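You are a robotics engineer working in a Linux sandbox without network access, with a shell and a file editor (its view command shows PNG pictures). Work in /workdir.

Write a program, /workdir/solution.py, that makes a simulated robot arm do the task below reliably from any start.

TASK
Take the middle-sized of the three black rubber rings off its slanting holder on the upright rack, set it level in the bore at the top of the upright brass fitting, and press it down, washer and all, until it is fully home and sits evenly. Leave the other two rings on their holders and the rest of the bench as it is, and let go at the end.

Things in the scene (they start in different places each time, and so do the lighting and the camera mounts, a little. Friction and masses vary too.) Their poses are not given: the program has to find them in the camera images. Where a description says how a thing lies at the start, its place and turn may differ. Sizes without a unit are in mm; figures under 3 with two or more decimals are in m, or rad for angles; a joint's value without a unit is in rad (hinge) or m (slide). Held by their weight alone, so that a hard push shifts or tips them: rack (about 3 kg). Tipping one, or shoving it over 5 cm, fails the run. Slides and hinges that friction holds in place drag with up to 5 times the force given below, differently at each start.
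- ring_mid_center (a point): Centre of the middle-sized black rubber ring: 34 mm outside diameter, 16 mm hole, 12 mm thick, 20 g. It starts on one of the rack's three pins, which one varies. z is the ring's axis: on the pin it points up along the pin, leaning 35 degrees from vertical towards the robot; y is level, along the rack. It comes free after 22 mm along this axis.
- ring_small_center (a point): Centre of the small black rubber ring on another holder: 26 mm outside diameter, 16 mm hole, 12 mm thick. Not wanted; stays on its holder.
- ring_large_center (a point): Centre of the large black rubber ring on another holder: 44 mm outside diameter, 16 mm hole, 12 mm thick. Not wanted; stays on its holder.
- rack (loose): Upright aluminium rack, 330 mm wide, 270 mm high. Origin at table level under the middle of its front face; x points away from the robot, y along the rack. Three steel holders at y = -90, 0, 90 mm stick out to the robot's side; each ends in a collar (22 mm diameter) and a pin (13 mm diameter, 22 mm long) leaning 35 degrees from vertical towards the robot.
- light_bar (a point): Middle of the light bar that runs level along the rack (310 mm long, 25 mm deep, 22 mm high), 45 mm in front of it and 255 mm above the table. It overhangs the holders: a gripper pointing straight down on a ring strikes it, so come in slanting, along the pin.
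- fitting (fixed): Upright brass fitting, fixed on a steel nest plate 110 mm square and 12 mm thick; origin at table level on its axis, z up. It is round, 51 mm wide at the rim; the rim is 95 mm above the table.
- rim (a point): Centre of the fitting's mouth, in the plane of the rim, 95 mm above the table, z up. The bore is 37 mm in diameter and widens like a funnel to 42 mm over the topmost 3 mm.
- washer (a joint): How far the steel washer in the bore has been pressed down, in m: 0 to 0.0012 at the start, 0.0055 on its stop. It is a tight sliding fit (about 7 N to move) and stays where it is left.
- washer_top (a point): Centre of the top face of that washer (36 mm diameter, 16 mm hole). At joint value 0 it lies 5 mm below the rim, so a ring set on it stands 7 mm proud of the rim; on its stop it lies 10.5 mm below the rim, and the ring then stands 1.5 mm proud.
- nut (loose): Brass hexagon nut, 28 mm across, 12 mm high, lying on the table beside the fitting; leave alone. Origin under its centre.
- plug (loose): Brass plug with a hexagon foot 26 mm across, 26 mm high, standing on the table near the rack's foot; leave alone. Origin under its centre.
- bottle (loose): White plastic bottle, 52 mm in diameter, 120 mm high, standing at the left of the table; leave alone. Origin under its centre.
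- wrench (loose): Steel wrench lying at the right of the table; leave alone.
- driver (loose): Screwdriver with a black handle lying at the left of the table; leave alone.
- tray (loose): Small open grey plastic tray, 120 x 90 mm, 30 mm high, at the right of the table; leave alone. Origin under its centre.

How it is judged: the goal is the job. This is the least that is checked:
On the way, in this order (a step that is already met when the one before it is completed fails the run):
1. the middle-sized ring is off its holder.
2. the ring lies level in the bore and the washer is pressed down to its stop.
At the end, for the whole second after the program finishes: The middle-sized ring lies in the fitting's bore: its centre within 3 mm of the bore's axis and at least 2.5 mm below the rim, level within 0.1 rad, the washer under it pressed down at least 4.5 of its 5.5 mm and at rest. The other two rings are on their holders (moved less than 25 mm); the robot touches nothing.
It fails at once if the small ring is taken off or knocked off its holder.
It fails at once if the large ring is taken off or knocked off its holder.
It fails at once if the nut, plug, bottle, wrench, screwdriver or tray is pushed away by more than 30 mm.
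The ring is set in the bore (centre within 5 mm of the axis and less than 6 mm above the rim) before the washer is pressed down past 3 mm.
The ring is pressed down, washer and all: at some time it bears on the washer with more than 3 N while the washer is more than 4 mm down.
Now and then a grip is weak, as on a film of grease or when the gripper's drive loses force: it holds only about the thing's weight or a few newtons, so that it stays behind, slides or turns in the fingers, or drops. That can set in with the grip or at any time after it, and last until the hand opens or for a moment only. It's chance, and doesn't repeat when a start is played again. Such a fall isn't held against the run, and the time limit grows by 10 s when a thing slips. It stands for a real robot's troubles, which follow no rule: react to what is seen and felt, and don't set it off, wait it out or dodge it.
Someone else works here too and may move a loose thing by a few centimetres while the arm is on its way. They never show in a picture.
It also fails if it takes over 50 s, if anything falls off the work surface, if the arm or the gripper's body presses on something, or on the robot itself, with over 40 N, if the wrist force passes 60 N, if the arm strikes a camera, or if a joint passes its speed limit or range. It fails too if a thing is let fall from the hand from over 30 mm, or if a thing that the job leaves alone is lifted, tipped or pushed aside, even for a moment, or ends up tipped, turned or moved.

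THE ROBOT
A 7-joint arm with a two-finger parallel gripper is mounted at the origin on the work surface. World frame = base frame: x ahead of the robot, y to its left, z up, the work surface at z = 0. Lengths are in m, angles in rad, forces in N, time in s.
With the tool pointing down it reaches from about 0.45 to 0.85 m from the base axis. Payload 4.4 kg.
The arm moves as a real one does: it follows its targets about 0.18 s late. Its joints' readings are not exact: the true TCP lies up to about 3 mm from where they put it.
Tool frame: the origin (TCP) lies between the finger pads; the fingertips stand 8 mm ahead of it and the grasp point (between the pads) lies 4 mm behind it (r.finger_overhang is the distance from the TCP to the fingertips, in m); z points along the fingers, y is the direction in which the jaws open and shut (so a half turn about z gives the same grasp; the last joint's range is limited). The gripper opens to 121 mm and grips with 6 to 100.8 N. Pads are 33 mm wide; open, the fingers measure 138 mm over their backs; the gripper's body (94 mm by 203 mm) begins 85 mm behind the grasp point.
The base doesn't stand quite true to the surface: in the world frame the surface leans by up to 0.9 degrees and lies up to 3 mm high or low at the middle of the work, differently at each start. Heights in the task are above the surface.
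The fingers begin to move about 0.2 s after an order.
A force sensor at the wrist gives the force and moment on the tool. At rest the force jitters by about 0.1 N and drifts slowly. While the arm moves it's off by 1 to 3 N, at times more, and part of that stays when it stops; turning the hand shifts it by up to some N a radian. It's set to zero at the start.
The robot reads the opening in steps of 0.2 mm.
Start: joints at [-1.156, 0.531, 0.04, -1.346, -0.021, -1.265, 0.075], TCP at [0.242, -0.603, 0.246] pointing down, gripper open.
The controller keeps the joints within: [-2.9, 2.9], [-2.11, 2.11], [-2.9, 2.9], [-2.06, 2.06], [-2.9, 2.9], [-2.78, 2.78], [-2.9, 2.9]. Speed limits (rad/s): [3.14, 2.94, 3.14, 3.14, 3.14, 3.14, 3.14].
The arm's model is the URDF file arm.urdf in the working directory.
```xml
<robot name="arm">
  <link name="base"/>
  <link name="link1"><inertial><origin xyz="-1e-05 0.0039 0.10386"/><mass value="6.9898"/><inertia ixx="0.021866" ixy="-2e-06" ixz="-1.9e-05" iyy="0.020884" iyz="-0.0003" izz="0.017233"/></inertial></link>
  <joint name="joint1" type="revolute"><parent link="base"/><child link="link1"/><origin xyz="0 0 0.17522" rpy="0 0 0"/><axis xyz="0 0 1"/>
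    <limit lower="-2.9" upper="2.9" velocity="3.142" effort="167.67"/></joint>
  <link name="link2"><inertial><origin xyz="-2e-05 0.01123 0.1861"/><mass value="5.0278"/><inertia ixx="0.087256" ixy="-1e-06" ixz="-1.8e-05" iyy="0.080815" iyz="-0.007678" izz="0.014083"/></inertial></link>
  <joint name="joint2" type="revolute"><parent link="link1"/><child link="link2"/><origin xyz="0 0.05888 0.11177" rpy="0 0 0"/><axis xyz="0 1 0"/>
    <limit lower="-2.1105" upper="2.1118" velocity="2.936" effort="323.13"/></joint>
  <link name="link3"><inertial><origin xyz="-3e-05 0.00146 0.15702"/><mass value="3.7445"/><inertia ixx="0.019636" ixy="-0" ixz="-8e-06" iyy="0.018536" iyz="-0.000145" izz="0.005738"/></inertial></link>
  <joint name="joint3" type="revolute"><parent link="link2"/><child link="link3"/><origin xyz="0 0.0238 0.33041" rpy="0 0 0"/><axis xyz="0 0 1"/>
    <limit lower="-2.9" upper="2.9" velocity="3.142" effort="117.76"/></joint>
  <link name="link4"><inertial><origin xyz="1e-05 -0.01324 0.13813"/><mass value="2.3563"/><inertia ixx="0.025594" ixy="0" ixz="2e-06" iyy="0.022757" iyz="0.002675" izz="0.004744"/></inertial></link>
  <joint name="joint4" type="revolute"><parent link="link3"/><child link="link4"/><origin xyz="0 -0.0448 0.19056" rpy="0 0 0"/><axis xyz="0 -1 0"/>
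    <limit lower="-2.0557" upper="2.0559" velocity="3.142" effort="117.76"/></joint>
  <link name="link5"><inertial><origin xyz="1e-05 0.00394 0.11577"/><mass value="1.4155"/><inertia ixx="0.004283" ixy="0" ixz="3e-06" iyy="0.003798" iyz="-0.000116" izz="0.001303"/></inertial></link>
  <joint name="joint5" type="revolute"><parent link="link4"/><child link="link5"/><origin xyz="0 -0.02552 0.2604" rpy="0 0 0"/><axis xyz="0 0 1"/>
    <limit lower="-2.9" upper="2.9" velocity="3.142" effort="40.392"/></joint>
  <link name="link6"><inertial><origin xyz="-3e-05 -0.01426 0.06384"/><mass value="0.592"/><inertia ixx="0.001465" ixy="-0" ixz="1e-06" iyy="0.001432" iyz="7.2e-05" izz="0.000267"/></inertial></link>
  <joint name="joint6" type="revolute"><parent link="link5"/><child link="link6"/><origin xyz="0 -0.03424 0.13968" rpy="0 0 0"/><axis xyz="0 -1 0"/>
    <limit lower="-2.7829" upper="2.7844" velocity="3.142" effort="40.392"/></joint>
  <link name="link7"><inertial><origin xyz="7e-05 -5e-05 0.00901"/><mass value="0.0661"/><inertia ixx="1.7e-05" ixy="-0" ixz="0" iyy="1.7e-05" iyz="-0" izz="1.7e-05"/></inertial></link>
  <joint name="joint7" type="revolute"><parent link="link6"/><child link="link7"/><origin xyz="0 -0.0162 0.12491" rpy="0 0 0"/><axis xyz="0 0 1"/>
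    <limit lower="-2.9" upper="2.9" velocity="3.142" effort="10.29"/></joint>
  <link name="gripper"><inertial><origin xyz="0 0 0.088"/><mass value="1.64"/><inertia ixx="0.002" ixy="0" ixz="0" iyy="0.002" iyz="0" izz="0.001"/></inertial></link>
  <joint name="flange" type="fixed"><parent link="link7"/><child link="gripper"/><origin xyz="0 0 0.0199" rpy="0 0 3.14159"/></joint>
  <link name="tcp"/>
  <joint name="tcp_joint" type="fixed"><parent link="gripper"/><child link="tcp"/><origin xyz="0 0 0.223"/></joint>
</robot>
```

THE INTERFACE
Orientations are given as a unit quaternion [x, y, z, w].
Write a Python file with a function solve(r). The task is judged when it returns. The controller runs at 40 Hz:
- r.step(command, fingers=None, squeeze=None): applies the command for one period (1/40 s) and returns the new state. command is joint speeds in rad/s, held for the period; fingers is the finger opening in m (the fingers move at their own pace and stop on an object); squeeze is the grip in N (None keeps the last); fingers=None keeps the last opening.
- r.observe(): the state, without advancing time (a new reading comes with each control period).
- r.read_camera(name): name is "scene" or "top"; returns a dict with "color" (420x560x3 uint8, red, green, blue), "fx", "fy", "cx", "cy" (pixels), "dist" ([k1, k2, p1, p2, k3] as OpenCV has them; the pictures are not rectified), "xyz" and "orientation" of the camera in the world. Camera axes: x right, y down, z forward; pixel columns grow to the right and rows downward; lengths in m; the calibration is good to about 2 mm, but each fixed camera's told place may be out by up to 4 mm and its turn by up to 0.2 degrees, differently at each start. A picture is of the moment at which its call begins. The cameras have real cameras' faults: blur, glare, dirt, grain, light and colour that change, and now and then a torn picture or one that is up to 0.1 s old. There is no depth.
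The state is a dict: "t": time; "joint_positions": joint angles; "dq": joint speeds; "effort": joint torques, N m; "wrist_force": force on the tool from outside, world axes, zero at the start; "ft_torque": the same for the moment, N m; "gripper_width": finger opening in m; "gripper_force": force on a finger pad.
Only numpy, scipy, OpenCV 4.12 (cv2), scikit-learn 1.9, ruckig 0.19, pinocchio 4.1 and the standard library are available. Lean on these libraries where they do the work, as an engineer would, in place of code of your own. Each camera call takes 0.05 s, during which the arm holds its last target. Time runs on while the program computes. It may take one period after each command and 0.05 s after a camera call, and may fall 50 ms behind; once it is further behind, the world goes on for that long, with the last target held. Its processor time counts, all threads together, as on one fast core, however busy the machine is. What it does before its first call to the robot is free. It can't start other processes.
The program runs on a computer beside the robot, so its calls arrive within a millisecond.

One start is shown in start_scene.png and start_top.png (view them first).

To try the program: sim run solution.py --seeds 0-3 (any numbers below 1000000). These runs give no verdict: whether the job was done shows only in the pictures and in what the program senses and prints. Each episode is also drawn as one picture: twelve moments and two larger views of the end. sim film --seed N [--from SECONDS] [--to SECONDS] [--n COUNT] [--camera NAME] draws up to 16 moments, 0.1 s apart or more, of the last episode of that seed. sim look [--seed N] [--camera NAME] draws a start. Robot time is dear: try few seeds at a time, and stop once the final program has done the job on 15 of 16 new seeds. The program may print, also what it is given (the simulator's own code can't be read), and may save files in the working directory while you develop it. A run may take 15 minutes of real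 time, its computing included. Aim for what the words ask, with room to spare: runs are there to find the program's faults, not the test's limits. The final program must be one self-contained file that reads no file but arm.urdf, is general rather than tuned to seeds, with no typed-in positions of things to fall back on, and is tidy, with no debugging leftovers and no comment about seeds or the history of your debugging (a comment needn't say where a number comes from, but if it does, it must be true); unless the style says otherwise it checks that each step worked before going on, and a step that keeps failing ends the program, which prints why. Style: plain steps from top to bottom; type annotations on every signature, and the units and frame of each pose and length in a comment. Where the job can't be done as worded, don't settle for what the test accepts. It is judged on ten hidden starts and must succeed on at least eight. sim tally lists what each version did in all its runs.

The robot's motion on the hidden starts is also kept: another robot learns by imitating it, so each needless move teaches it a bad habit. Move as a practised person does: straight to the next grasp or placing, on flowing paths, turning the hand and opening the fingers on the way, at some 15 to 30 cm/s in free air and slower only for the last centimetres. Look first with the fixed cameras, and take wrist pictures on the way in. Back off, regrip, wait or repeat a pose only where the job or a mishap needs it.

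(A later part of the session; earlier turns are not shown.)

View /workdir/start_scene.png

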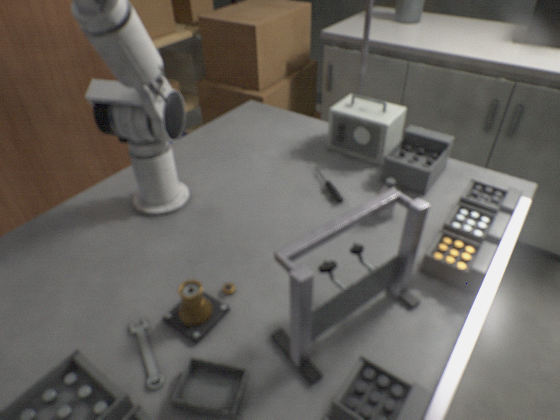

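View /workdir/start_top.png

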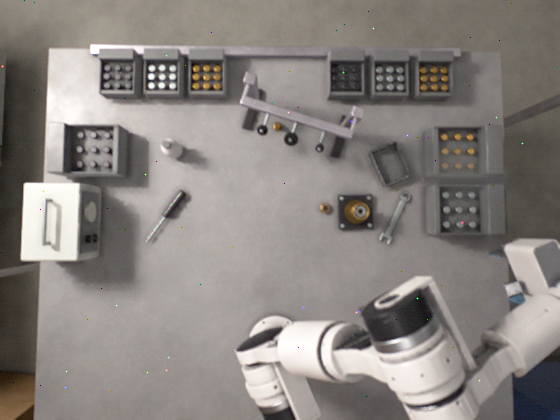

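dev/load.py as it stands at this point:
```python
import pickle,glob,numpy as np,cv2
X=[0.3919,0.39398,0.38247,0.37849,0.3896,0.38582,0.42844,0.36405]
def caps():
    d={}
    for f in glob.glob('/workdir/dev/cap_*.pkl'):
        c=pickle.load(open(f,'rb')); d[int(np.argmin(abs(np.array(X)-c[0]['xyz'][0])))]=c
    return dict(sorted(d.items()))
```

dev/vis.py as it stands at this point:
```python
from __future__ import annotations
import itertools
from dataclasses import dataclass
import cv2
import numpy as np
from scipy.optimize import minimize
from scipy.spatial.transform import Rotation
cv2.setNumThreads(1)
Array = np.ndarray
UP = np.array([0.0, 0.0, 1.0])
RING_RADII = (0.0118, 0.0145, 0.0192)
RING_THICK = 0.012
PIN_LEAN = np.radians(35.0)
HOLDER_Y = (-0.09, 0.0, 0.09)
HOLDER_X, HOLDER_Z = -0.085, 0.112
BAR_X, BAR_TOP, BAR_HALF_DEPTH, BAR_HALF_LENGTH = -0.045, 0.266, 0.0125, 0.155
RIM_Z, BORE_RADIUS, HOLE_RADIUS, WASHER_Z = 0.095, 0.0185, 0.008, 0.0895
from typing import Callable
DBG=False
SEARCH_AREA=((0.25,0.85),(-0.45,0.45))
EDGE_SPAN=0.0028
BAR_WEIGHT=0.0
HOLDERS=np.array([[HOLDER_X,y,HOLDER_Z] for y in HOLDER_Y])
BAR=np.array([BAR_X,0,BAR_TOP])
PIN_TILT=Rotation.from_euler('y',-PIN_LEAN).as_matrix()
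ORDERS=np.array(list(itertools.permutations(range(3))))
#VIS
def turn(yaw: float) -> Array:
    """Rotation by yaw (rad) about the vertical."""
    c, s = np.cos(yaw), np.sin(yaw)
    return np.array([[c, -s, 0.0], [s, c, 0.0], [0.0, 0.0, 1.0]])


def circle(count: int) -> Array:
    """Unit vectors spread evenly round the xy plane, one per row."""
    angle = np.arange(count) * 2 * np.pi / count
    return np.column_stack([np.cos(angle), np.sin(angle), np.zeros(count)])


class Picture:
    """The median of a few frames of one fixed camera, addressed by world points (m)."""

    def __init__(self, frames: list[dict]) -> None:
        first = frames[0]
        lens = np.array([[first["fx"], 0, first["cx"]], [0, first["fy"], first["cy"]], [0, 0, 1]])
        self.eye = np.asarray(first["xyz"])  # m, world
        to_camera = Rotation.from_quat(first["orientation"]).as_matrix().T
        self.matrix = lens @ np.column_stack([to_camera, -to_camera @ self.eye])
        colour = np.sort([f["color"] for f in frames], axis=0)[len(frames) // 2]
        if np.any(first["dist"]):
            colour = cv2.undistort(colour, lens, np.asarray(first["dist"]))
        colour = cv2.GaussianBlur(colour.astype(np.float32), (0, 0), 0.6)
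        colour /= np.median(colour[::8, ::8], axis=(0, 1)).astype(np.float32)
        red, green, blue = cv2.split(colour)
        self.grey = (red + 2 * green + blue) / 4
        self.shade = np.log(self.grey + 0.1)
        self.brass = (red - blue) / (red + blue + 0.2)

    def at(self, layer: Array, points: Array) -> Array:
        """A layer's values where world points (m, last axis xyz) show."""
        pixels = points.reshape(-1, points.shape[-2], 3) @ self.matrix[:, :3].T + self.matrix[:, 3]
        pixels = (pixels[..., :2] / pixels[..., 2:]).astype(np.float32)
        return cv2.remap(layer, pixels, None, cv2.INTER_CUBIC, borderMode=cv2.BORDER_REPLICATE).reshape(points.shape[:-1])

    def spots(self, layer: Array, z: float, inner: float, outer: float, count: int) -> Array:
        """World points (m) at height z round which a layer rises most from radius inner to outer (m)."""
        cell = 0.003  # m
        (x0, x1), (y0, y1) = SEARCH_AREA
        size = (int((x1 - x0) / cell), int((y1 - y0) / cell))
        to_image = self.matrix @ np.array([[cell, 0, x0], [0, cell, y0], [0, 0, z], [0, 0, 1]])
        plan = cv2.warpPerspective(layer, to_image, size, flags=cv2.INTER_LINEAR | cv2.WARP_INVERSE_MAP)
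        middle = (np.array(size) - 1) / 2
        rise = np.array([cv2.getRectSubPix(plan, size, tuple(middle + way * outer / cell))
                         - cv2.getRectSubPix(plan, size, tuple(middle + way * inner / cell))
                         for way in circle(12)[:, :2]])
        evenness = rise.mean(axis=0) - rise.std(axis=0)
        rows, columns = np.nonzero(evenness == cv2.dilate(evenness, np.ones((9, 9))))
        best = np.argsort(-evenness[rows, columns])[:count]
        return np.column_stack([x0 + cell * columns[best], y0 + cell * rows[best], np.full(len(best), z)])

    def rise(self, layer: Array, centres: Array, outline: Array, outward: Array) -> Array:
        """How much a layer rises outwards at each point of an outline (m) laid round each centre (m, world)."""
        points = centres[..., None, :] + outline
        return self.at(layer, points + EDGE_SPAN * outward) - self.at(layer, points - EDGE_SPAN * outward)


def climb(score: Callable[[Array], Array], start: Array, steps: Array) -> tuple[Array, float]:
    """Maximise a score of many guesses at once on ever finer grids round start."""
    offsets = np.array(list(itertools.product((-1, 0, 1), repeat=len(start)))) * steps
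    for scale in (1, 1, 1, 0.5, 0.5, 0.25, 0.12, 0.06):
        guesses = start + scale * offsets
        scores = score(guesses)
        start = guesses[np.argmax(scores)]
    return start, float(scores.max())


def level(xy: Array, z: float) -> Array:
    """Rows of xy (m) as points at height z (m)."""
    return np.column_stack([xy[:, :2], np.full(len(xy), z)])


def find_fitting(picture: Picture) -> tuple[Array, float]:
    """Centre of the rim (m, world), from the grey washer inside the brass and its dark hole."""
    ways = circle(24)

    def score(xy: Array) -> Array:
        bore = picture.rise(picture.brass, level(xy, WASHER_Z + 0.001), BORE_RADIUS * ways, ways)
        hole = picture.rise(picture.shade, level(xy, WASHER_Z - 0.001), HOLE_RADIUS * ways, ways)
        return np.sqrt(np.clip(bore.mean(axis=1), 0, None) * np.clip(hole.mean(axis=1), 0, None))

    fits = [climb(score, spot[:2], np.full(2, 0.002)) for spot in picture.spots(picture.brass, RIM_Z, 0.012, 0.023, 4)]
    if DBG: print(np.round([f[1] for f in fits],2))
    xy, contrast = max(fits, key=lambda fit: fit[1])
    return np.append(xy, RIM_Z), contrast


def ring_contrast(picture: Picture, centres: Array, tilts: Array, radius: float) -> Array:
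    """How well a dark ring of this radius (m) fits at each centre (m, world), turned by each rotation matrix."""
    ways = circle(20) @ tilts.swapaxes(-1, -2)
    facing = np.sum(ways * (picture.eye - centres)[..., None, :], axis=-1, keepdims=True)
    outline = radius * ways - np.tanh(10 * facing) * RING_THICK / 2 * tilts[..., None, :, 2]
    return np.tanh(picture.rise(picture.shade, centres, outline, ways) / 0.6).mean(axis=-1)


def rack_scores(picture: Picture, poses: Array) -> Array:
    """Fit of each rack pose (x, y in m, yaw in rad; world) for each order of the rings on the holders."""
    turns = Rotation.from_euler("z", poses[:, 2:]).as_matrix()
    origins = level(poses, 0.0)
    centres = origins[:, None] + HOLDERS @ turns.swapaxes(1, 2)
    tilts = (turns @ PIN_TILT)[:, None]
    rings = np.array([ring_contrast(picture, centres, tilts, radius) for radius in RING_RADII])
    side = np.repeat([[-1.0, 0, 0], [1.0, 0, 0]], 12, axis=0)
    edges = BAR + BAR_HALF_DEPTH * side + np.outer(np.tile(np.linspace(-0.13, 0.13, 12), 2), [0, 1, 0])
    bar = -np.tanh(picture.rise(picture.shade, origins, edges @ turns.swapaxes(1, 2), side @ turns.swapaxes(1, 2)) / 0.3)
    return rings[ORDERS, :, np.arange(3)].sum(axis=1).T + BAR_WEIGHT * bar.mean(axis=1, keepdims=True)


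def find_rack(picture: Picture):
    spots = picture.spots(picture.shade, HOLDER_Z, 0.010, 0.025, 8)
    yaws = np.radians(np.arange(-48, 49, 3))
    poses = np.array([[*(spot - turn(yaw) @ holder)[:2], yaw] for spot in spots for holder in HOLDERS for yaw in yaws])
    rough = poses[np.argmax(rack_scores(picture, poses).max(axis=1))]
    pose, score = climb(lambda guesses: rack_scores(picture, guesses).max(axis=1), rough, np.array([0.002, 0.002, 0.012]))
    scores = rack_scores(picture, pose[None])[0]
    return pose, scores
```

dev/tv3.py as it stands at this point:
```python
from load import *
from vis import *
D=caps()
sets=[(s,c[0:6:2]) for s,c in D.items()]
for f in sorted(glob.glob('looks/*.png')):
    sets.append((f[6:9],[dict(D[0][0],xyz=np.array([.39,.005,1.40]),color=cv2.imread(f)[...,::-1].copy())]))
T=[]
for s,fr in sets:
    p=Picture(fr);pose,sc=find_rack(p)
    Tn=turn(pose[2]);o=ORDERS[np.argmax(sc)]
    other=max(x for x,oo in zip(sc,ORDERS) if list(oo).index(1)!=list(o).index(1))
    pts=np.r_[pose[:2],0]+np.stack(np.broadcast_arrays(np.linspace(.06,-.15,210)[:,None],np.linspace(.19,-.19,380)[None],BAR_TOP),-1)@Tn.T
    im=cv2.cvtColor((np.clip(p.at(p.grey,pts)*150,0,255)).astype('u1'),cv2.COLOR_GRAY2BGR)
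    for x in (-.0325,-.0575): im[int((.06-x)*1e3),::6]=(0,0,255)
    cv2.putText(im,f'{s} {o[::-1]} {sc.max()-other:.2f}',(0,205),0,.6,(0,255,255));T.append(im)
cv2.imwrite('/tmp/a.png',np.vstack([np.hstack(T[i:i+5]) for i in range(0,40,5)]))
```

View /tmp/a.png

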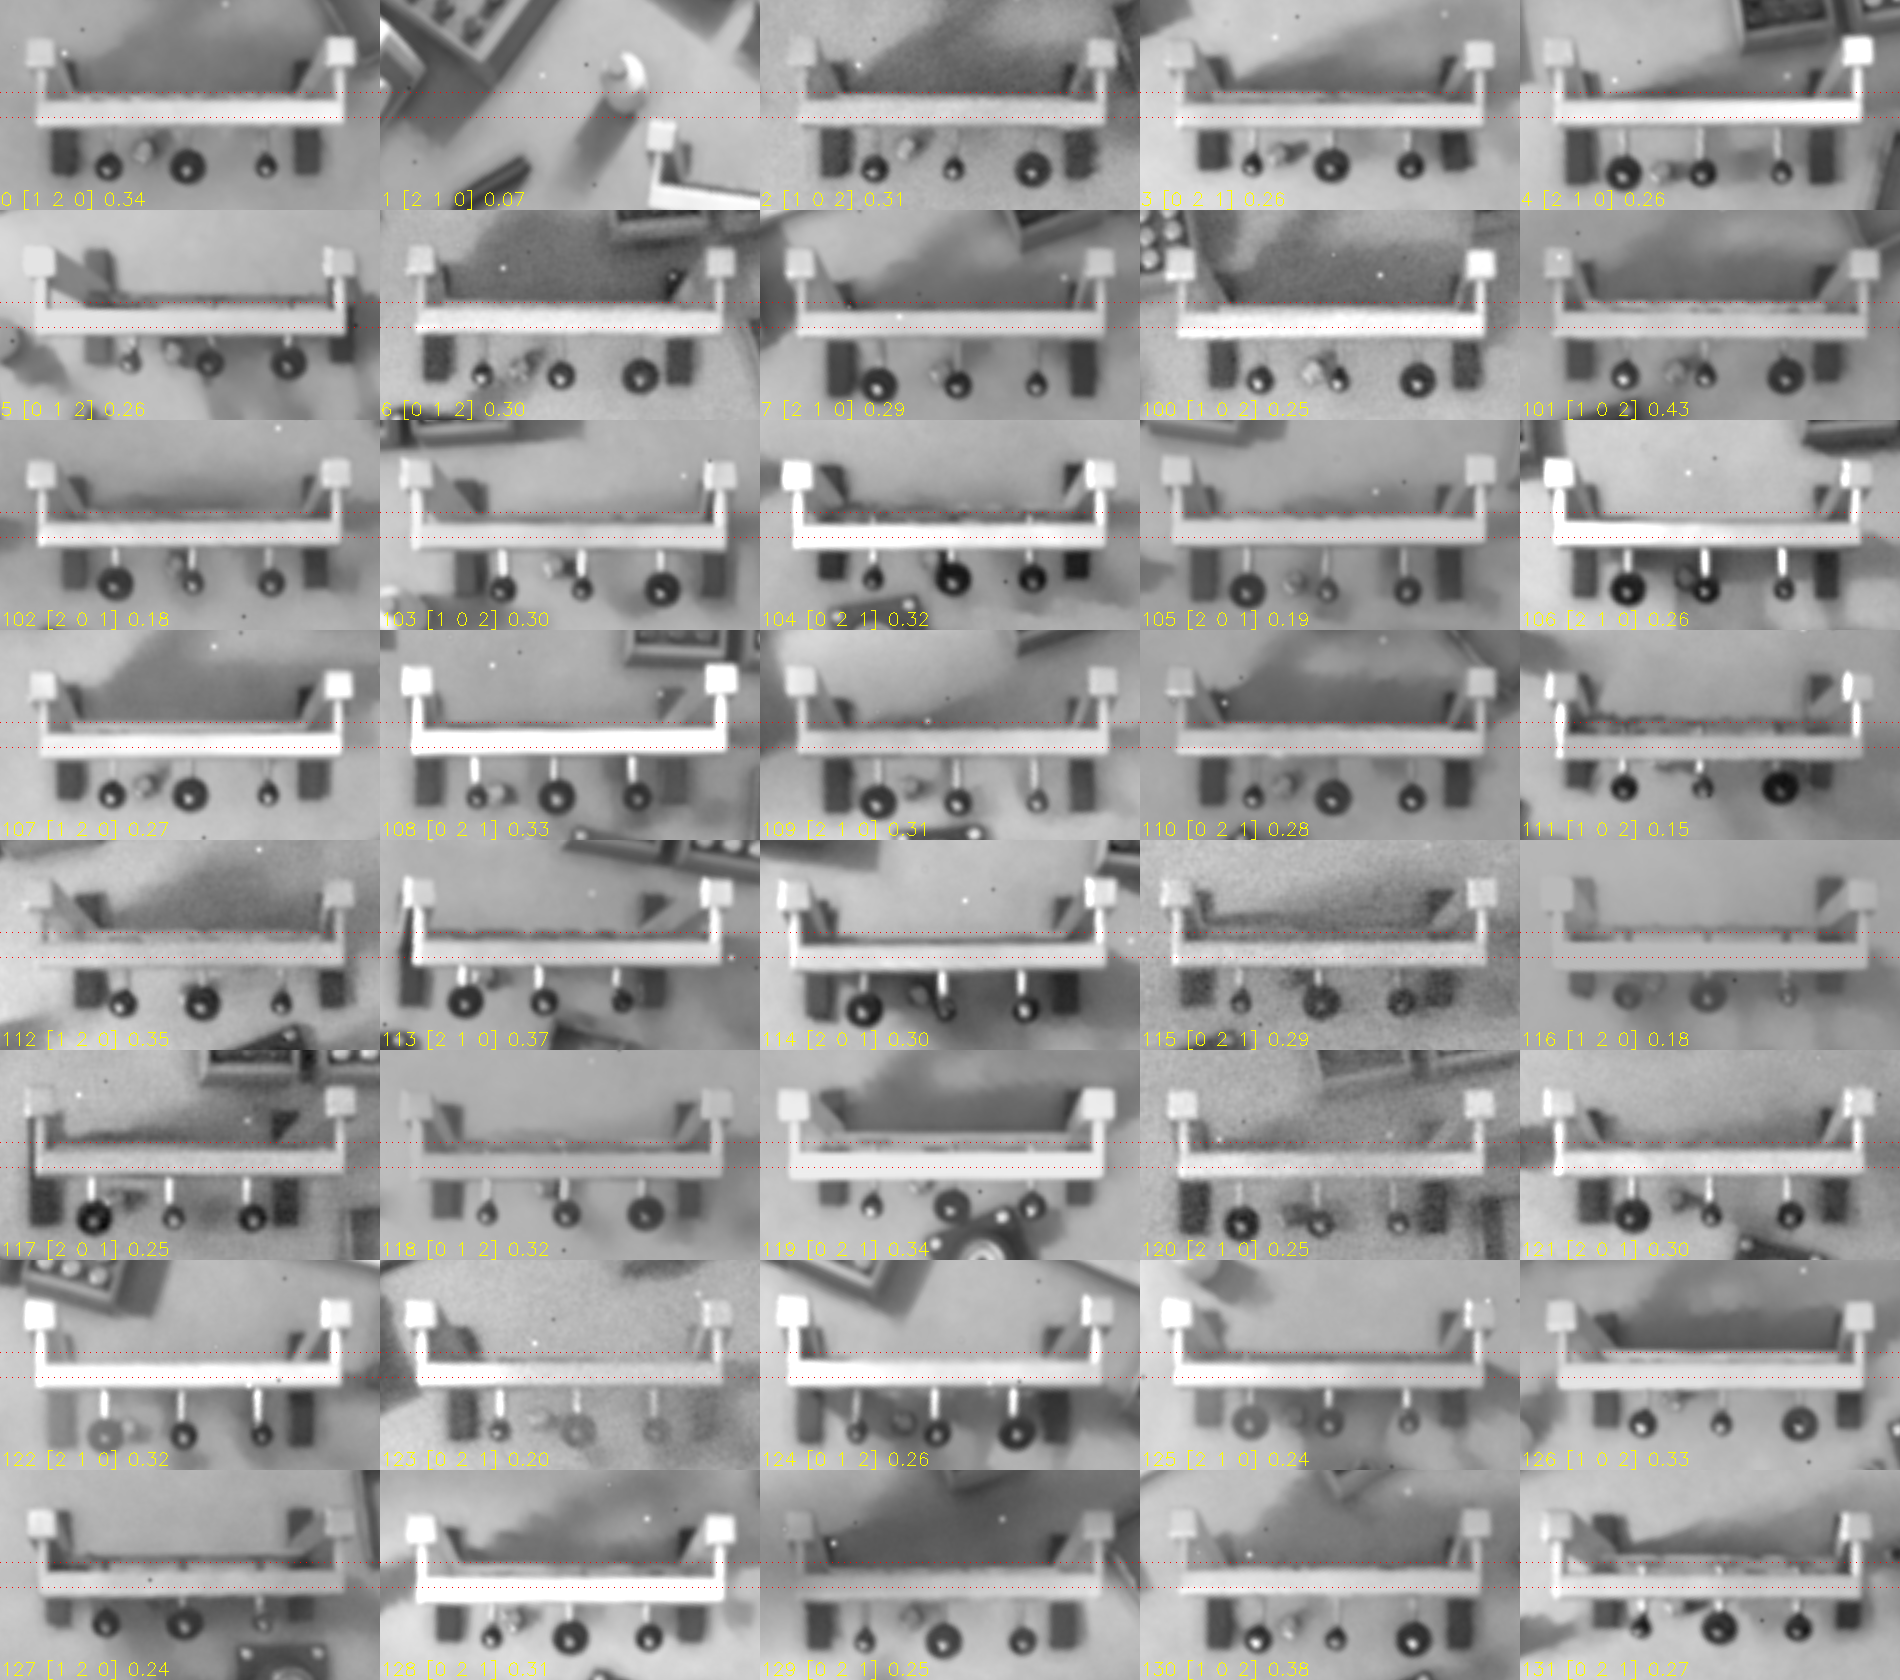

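```bash
cd /workdir/dev; cat > p1.py <<'E'
"""Take the middle-sized ring off the rack, set it in the brass fitting and press it home.

The top camera finds the rack and the fitting to within a few millimetres. Touching and
gripping the ring shows how far the picture is off from the arm's own readings, and the same
correction is carried over to the fitting.

Lengths are in m, angles in rad, forces in N. The frames are
  world: the robot's base;
  rack:  under the middle of the rack's front face, x away from the robot, y along the rack;
  hand:  midway between the fingertips, z along the fingers, y along the jaws' travel.
A pose is [x, y, z, yaw, tilt, elbow]: the hand's origin in the world, its heading, how far it
leans back from vertical (wrist towards the robot), and the angle of the spare joint 3.
"""
from __future__ import annotations

import itertools
from dataclasses import dataclass
from typing import Any, Callable

import cv2
import numpy as np
import pinocchio as pin
from scipy.ndimage import convolve1d
from scipy.spatial.transform import Rotation

cv2.setNumThreads(1)
Array = np.ndarray
UP = np.array([0.0, 0.0, 1.0])

# The rings and the fitting (m; heights above the table).
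RING_WIDTH, RING_THICK = 0.034, 0.012
SEEN_RADII = (0.0118, 0.0145, 0.0192)  # small, middle, large, as their blurred outlines show
MIDDLE = 1
RIM_Z, WASHER_Z, BORE_RADIUS, HOLE_RADIUS = 0.095, 0.0895, 0.0185, 0.008

# The rack (m, rack frame).
PIN_LEAN = np.radians(35.0)
PIN_TILT = Rotation.from_euler("y", -PIN_LEAN).as_matrix()  # a ring's axes on its pin
HOLDERS = np.array([[-0.0775, y, 0.112] for y in (-0.09, 0.0, 0.09)])  # ring centres
ORDERS = np.array(list(itertools.permutations(range(3))))  # ring size on each holder
BAR_FRONT, BAR_BACK, BAR_END, BAR_BOTTOM, BAR_TOP = -0.0575, -0.0325, 0.155, 0.244, 0.266

# Pictures.
SEARCH_AREA = ((0.25, 0.85), (-0.45, 0.45))  # m, world: the bench in front of the robot
EDGE_SPAN = 0.0028  # m, about a pixel: how far to each side of an edge it is sampled


class Failure(Exception):
    """A step that keeps failing; the message says why."""


# ---------------------------------------------------------------- geometry

def turn(yaw: float) -> Array:
    """Rotation by yaw (rad) about the vertical."""
    c, s = np.cos(yaw), np.sin(yaw)
    return np.array([[c, -s, 0.0], [s, c, 0.0], [0.0, 0.0, 1.0]])


def hand_axes(pose: Array) -> Array:
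    """The hand's axes at a pose, as columns in the world."""
    c, s = np.cos(pose[4]), np.sin(pose[4])
    return turn(pose[3]) @ np.array([[c, 0.0, s], [0.0, -1.0, 0.0], [s, 0.0, -c]])


def moved(pose: Array, shift: Array) -> Array:
    """A pose shifted by a vector (m, world)."""
    return pose + np.append(shift, np.zeros(3))


def circle(count: int) -> Array:
    """Unit vectors spread evenly round the xy plane, one per row."""
    angle = np.arange(count) * 2 * np.pi / count
    return np.column_stack([np.cos(angle), np.sin(angle), np.zeros(count)])


def level(xy: Array, z: float) -> Array:
    """Rows that begin with x, y (m) as points at height z (m)."""
    return np.column_stack([xy[:, :2], np.full(len(xy), z)])


@dataclass
class Rack:
    pose: Array  # x, y (m) and yaw (rad) in the world
    order: Array  # size of the ring on each holder

    @property
    def axes(self) -> Array:
        return turn(self.pose[2])

    @property
    def pin_axis(self) -> Array:
        """Unit vector up along the pins (world)."""
        return self.axes @ PIN_TILT[:, 2]

    @property
    def ring(self) -> Array:
        """Centre of the middle-sized ring on its holder (m, world)."""
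        return self.to_world(HOLDERS[list(self.order).index(MIDDLE)])

    def to_world(self, points: Array) -> Array:
        """Points (m) from the rack frame into the world."""
        return points @ self.axes.T + np.append(self.pose[:2], 0.0)


# ---------------------------------------------------------------- seeing

class Picture:
    """The median of a few frames of the top camera, addressed by world points (m)."""

    def __init__(self, r: Any, count: int) -> None:
        frames = [r.read_camera("top") for _ in range(count)]
        first = frames[0]
        lens = np.array([[first["fx"], 0, first["cx"]], [0, first["fy"], first["cy"]], [0, 0, 1]])
        to_camera = Rotation.from_quat(first["orientation"]).as_matrix().T
        self.eye = np.asarray(first["xyz"])  # m, world
        self.matrix = lens @ np.column_stack([to_camera, -to_camera @ self.eye])
        colour = np.sort([frame["color"] for frame in frames], axis=0)[count // 2]
        if np.any(first["dist"]):
            colour = cv2.undistort(colour, lens, np.asarray(first["dist"]))
        colour = cv2.GaussianBlur(colour.astype(np.float32), (0, 0), 0.6)
        red, green, blue = (layer / np.median(layer[::8, ::8]) for layer in cv2.split(colour))
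        self.shade = np.log((red + 2 * green + blue) / 4 + 0.1)
        self.brass = (red - blue) / (red + blue + 0.2)

    def at(self, layer: Array, points: Array) -> Array:
        """A layer's values where world points (m; last axis x, y, z) show."""
        pixels = points.reshape(-1, 3) @ self.matrix[:, :3].T + self.matrix[:, 3]
        pixels = (pixels[:, :2] / pixels[:, 2:]).astype(np.float32).reshape(-1, points.shape[-2], 2)
        values = cv2.remap(layer, pixels, None, cv2.INTER_CUBIC, borderMode=cv2.BORDER_REPLICATE)
        return values.reshape(points.shape[:-1])

    def rise(self, layer: Array, centres: Array, outline: Array, outward: Array) -> Array:
        """How much a layer rises outwards along an outline (m) laid round each centre (m, world)."""
        points = centres[..., None, :] + outline
        return self.at(layer, points + EDGE_SPAN * outward) - self.at(layer, points - EDGE_SPAN * outward)

    def spots(self, layer: Array, z: float, inner: float, outer: float, count: int) -> Array:
        """Points (m, world) at height z round which a layer rises most from radius inner to outer (m)."""
        cell = 0.003  # m
        (x0, x1), (y0, y1) = SEARCH_AREA
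        size = (int((x1 - x0) / cell), int((y1 - y0) / cell))
        to_image = self.matrix @ np.array([[cell, 0, x0], [0, cell, y0], [0, 0, z], [0, 0, 1]])
        plan = cv2.warpPerspective(layer, to_image, size, flags=cv2.INTER_LINEAR | cv2.WARP_INVERSE_MAP)
        middle = (np.array(size) - 1) / 2
        rise = np.array([cv2.getRectSubPix(plan, size, tuple(middle + way * outer / cell))
                         - cv2.getRectSubPix(plan, size, tuple(middle + way * inner / cell))
                         for way in circle(12)[:, :2]])
        even_rise = rise.mean(axis=0) - rise.std(axis=0)
        rows, columns = np.nonzero(even_rise == cv2.dilate(even_rise, np.ones((9, 9))))
        best = np.argsort(-even_rise[rows, columns])[:count]
        return level(np.column_stack([x0 + cell * columns[best], y0 + cell * rows[best]]), z)


def climb(score: Callable[[Array], Array], start: Array, steps: Array) -> tuple[Array, float]:
    """Maximise a score, which takes rows of guesses, on ever finer grids round start."""
    offsets = np.array(list(itertools.product((-1, 0, 1), repeat=len(start)))) * steps
    for scale in (1, 1, 0.5, 0.5, 0.25, 0.12, 0.06):
        guesses = start + scale * offsets
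        scores = score(guesses)
        start = guesses[np.argmax(scores)]
    return start, float(scores.max())


def find_rim(picture: Picture) -> Array | None:
    """Centre of the fitting's rim (m, world), from the grey washer in the brass and its dark hole."""
    ways = circle(24)

    def score(xy: Array) -> Array:
        bore = picture.rise(picture.brass, level(xy, WASHER_Z + 0.001), BORE_RADIUS * ways, ways)
        hole = picture.rise(picture.shade, level(xy, WASHER_Z - 0.001), HOLE_RADIUS * ways, ways)
        return np.sqrt(bore.mean(axis=1).clip(0) * hole.mean(axis=1).clip(0))

    spots = picture.spots(picture.brass, RIM_Z, 0.012, 0.023, 4)
    xy, contrast = max((climb(score, spot[:2], np.full(2, 0.002)) for spot in spots), key=lambda fit: fit[1])
    return np.append(xy, RIM_Z) if contrast > 0.08 else None


def ring_contrast(picture: Picture, centres: Array, axes: Array, radius: float) -> Array:
    """How well a dark ring of this radius (m) and these axes fits at each centre (m, world); up to 1."""
    ways = circle(20) @ axes.swapaxes(-1, -2)
    facing = np.sum(ways * (picture.eye - centres)[..., None, :], axis=-1, keepdims=True)
    outline = radius * ways - np.tanh(10 * facing) * RING_THICK / 2 * axes[..., None, :, 2]
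    return np.tanh(picture.rise(picture.shade, centres, outline, ways) / 0.6).mean(axis=-1)


def bar_contrast(picture: Picture, poses: Array) -> Array:
    """How well the bright light bar fits each rack pose (x, y in m, yaw in rad; world); up to 1."""
    along = np.linspace(-0.13, 0.13, 14)
    edges = np.array([[BAR_FRONT, y, BAR_TOP - 0.005] for y in along] + [[BAR_BACK, y, BAR_TOP] for y in along[::2]]
                     + [[x, y, BAR_TOP] for y in (-BAR_END, BAR_END) for x in (-0.05, -0.045, -0.04)])
    outward = np.repeat([[-1.0, 0, 0], [1.0, 0, 0], [0, -1.0, 0], [0, 1.0, 0]], (14, 7, 3, 3), axis=0)
    turns = Rotation.from_euler("z", poses[:, 2:]).as_matrix().swapaxes(1, 2)
    return -np.tanh(picture.rise(picture.shade, level(poses, 0.0), edges @ turns, outward @ turns) / 0.3).mean(axis=1)


def rings_contrast(picture: Picture, poses: Array, orders: Array) -> Array:
    """How well the three rings fit each rack pose (rows) in each order (columns); up to 3."""
    turns = Rotation.from_euler("z", poses[:, 2:]).as_matrix()
    centres = level(poses, 0.0)[:, None] + HOLDERS @ turns.swapaxes(1, 2)
    fits = {(holder, size): ring_contrast(picture, centres[:, holder], turns @ PIN_TILT, SEEN_RADII[size])
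            for holder, size in {pair for order in orders for pair in enumerate(order)}}
    return np.column_stack([sum(fits[pair] for pair in enumerate(order)) for order in orders])


def fit_rack(picture: Picture, guesses: Array, orders: Array) -> tuple[Rack, float]:
    """The best rack near one of the guessed poses (x, y in m, yaw in rad; world), and its score."""
    def score(poses: Array, bar_weight: float) -> Array:
        return rings_contrast(picture, poses, orders).max(axis=1) + bar_weight * bar_contrast(picture, poses)

    guesses = guesses[np.argsort(-bar_contrast(picture, guesses))[:60]]
    rough = guesses[np.argmax(score(guesses, 1.0))]
    pose, _ = climb(lambda poses: score(poses, 0.25), rough, np.array([0.002, 0.002, 0.012]))
    order = orders[np.argmax(rings_contrast(picture, pose[None], orders))]
    return Rack(pose, order), float(score(pose[None], 1.0)[0])


def find_rack(picture: Picture) -> Rack | None:
    """The rack and the order of its rings: any dark round spot may be a ring on any holder."""
    spots = picture.spots(picture.shade, HOLDERS[0, 2], 0.010, 0.025, 12)
    guesses = [np.column_stack([(spots - turn(yaw) @ holder)[:, :2], np.full(len(spots), yaw)])
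               for holder in HOLDERS for yaw in np.radians(np.arange(-50, 51, 2))]
    rack, score = fit_rack(picture, np.vstack(guesses), ORDERS)
    find_rack.score = score
    return rack if score > 0.7 else None
E
cat > tv4.py <<'E'
from load import *
import time,sys
sys.path.insert(0,'..')
from p1 import *
D=caps()
sets=[(s,c[0:6:2]) for s,c in D.items()]
for f in sorted(glob.glob('looks/*.png')):
    sets.append((f[6:9],[dict(D[0][0],xyz=np.array([.39,.005,1.40]),color=cv2.imread(f)[...,::-1].copy())]))
class R_:
    def __init__(s,fr): s.fr=list(fr)
    def read_camera(s,n): return s.fr.pop(0)
T=[];rows=[]
for s,fr in sets:
    t=time.process_time();p=Picture(R_(fr),len(fr));t0=time.process_time();rim=find_rim(p);t1=time.process_time();rk=find_rack(p);t2=time.process_time()
    pose=rk.pose;Tn=rk.axes;o=rk.order;sc=rings_contrast(p,pose[None],ORDERS)[0]
    other=max(x for x,oo in zip(sc,ORDERS) if list(oo).index(1)!=list(o).index(1))
    rows.append((s,pose,o,rim))
    print(s,o,'%.2f bar %.2f marg %.2f'%(sc.max(),bar_contrast(p,pose[None])[0],sc.max()-other),'fit in rack',(Tn.T@(rim-np.r_[pose[:2],0]))[:2].round(3),np.round([t0-t,t1-t0,t2-t1],3))
    pts=np.r_[pose[:2],0]+np.stack(np.broadcast_arrays(np.linspace(-.04,-.115,75)[:,None],np.linspace(.125,-.125,250)[None],.112),-1)@Tn.T
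    im=(np.clip(np.exp(p.at(p.shade,pts))*150,0,255)).astype('u1');im=cv2.cvtColor(cv2.resize(im,None,fx=1.6,fy=1.6),8);cv2.putText(im,str(s),(0,115),0,.5,(0,255,255))
    cv2.circle(im,(int((125-HOLDERS[list(o).index(1),1]*1e3)*1.6),60),32,(0,255,0));T.append(im)
pickle.dump(rows,open('rows.pkl','wb'))
cv2.imwrite('/tmp/a.png',np.vstack([np.hstack(T[i:i+4]) for i in range(0,len(T)//4*4,4)]))
E
python tv4.py
```

View /tmp/a.png

```text
0 [0 2 1] 2.05 bar 0.73 marg 0.33 fit in rack [-0.237  0.253] [0.052 0.024 0.052]
1 [1 0 2] 0.90 bar 0.57 marg 0.13 fit in rack [-0.169 -0.113] [0.04  0.016 0.037]
2 [2 0 1] 2.08 bar 0.66 marg 0.31 fit in rack [-0.202  0.145] [0.041 0.017 0.052]
3 [1 2 0] 2.12 bar 0.57 marg 0.25 fit in rack [-0.198 -0.071] [0.042 0.017 0.048]
4 [0 1 2] 2.07 bar 0.71 marg 0.26 fit in rack [-0.198  0.206] [0.025 0.011 0.031]
5 [2 1 0] 1.46 bar 0.74 marg 0.25 fit in rack [-0.06  -0.315] [0.031 0.014 0.048]
6 [2 1 0] 2.01 bar 0.60 marg 0.31 fit in rack [-0.166  0.16 ] [0.034 0.017 0.049]
7 [0 1 2] 2.08 bar 0.79 marg 0.29 fit in rack [-0.296  0.069] [0.029 0.012 0.032]
100 [2 0 1] 1.99 bar 0.72 marg 0.24 fit in rack [-0.216 -0.018] [0.008 0.012 0.039]
101 [2 0 1] 1.78 bar 0.51 marg 0.43 fit in rack [-0.164  0.121] [0.009 0.011 0.037]
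102 [1 0 2] 1.65 bar 0.79 marg 0.18 fit in rack [-0.187  0.156] [0.007 0.013 0.041]
103 [2 0 1] 1.91 bar 0.54 marg 0.30 fit in rack [-0.281 -0.349] [0.008 0.011 0.038]
104 [1 2 0] 2.22 bar 0.80 marg 0.33 fit in rack [-0.152  0.092] [0.01  0.011 0.043]
105 [1 0 2] 1.66 bar 0.70 marg 0.19 fit in rack [-0.174 -0.132] [0.008 0.014 0.04 ]
106 [0 1 2] 2.16 bar 0.66 marg 0.26 fit in rack [-0.178 -0.184] [0.011 0.021 0.054]
107 [0 2 1] 2.11 bar 0.56 marg 0.26 fit in rack [-0.203 -0.135] [0.008 0.014 0.045]
108 [1 2 0] 1.84 bar 0.83 marg 0.34 fit in rack [-0.165 -0.07 ] [0.012 0.012 0.044]
109 [0 1 2] 1.90 bar 0.69 marg 0.32 fit in rack [-0.146  0.024] [0.01  0.013 0.047]
110 [1 2 0] 1.90 bar 0.68 marg 0.29 fit in rack [-0.174  0.119] [0.009 0.019 0.05 ]
111 [2 0 1] 2.04 bar 0.46 marg 0.16 fit in rack [-0.118  0.287] [0.009 0.014 0.049]
112 [0 2 1] 2.08 bar 0.45 marg 0.35 fit in rack [-0.162 -0.076] [0.01  0.013 0.038]
113 [0 1 2] 1.98 bar 0.72 marg 0.37 fit in rack [-0.159  0.203] [0.009 0.011 0.039]
114 [1 0 2] 1.65 bar 0.43 marg 0.30 fit in rack [-0.244  0.146] [0.007 0.015 0.048]
115 [1 2 0] 1.67 bar 0.65 marg 0.29 fit in rack [-0.171  0.135] [0.008 0.014 0.047]
116 [0 2 1] 0.91 bar 0.38 marg 0.19 fit in rack [-0.215 -0.18 ] [0.009 0.011 0.043]
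117 [1 0 2] 2.08 bar 0.74 marg 0.25 fit in rack [-0.172  0.184] [0.008 0.01  0.037]
118 [2 1 0] 1.76 bar 0.48 marg 0.31 fit in rack [-0.192  0.137] [0.008 0.017 0.055]
119 [1 2 0] 1.47 bar 0.50 marg 0.34 fit in rack [-0.14  -0.034] [0.008 0.013 0.051]
120 [0 1 2] 1.64 bar 0.65 marg 0.24 fit in rack [-0.248  0.152] [0.011 0.015 0.038]
121 [1 0 2] 2.07 bar 0.78 marg 0.31 fit in rack [-0.152 -0.073] [0.007 0.012 0.041]
122 [0 1 2] 1.61 bar 0.72 marg 0.32 fit in rack [-0.262 -0.005] [0.008 0.013 0.044]
123 [1 2 0] 1.00 bar 0.61 marg 0.20 fit in rack [-0.22  -0.003] [0.013 0.014 0.042]
124 [2 1 0] 1.59 bar 0.63 marg 0.26 fit in rack [-0.241  0.165] [0.009 0.011 0.037]
125 [0 1 2] 1.10 bar 0.78 marg 0.25 fit in rack [-0.202 -0.097] [0.008 0.01  0.043]
126 [2 0 1] 1.87 bar 0.45 marg 0.32 fit in rack [-0.102 -0.263] [0.007 0.015 0.055]
127 [0 2 1] 1.29 bar 0.66 marg 0.24 fit in rack [-0.153 -0.124] [0.008 0.014 0.051]
128 [1 2 0] 2.13 bar 0.31 marg 0.31 fit in rack [-0.177 -0.051] [0.01  0.011 0.046]
129 [1 2 0] 1.99 bar 0.46 marg 0.24 fit in rack [-0.193  0.171] [0.008 0.011 0.044]
130 [2 0 1] 2.07 bar 0.59 marg 0.38 fit in rack [-0.168 -0.079] [0.007 0.015 0.054]
131 [1 2 0] 2.15 bar 0.47 marg 0.26 fit in rack [ 0.029 -0.298] [0.007 0.016 0.04 ]
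132 [1 0 2] 2.06 bar 0.85 marg 0.18 fit in rack [-0.272 -0.199] [0.007 0.008 0.055]
133 [2 1 0] 2.08 bar 0.36 marg 0.24 fit in rack [-0.196 -0.097] [0.011 0.012 0.038]
134 [2 1 0] 1.68 bar 0.59 marg 0.33 fit in rack [-0.222 -0.111] [0.007 0.013 0.042]
135 [0 1 2] 1.30 bar 0.60 marg 0.18 fit in rack [-0.242  0.026] [0.008 0.013 0.044]
136 [2 0 1] 2.00 bar 0.43 marg 0.43 fit in rack [-0.179  0.14 ] [0.009 0.01  0.038]
137 [2 0 1] 1.39 bar 0.69 marg 0.09 fit in rack [-0.19   0.062] [0.008 0.012 0.044]
138 [0 1 2] 2.03 bar 0.72 marg 0.29 fit in rack [-0.182 -0.109] [0.007 0.017 0.054]
139 [1 2 0] 1.95 bar 0.34 marg 0.22 fit in rack [-0.169 -0.054] [0.009 0.015 0.054]
140 [2 1 0] 1.95 bar 0.73 marg 0.27 fit in rack [-0.189 -0.059] [0.013 0.014 0.048]
141 [1 0 2] 1.92 bar 0.59 marg 0.18 fit in rack [-0.254 -0.157] [0.008 0.012 0.047]
142 [0 2 1] 1.99 bar 0.61 marg 0.34 fit in rack [-0.227  0.189] [0.008 0.016 0.051]
143 [1 2 0] 1.51 bar 0.45 marg 0.26 fit in rack [-0.148  0.037] [0.009 0.015 0.054]
144 [0 1 2] 2.13 bar 0.80 marg 0.30 fit in rack [-0.211 -0.032] [0.011 0.014 0.049]
145 [1 0 2] 1.61 bar 0.46 marg 0.26 fit in rack [-0.169  0.119] [0.009 0.012 0.045]
146 [2 1 0] 2.10 bar 0.65 marg 0.28 fit in rack [-0.2   -0.145] [0.007 0.014 0.049]
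147 [1 2 0] 2.15 bar 0.89 marg 0.30 fit in rack [-0.19   0.171] [0.009 0.015 0.054]
```

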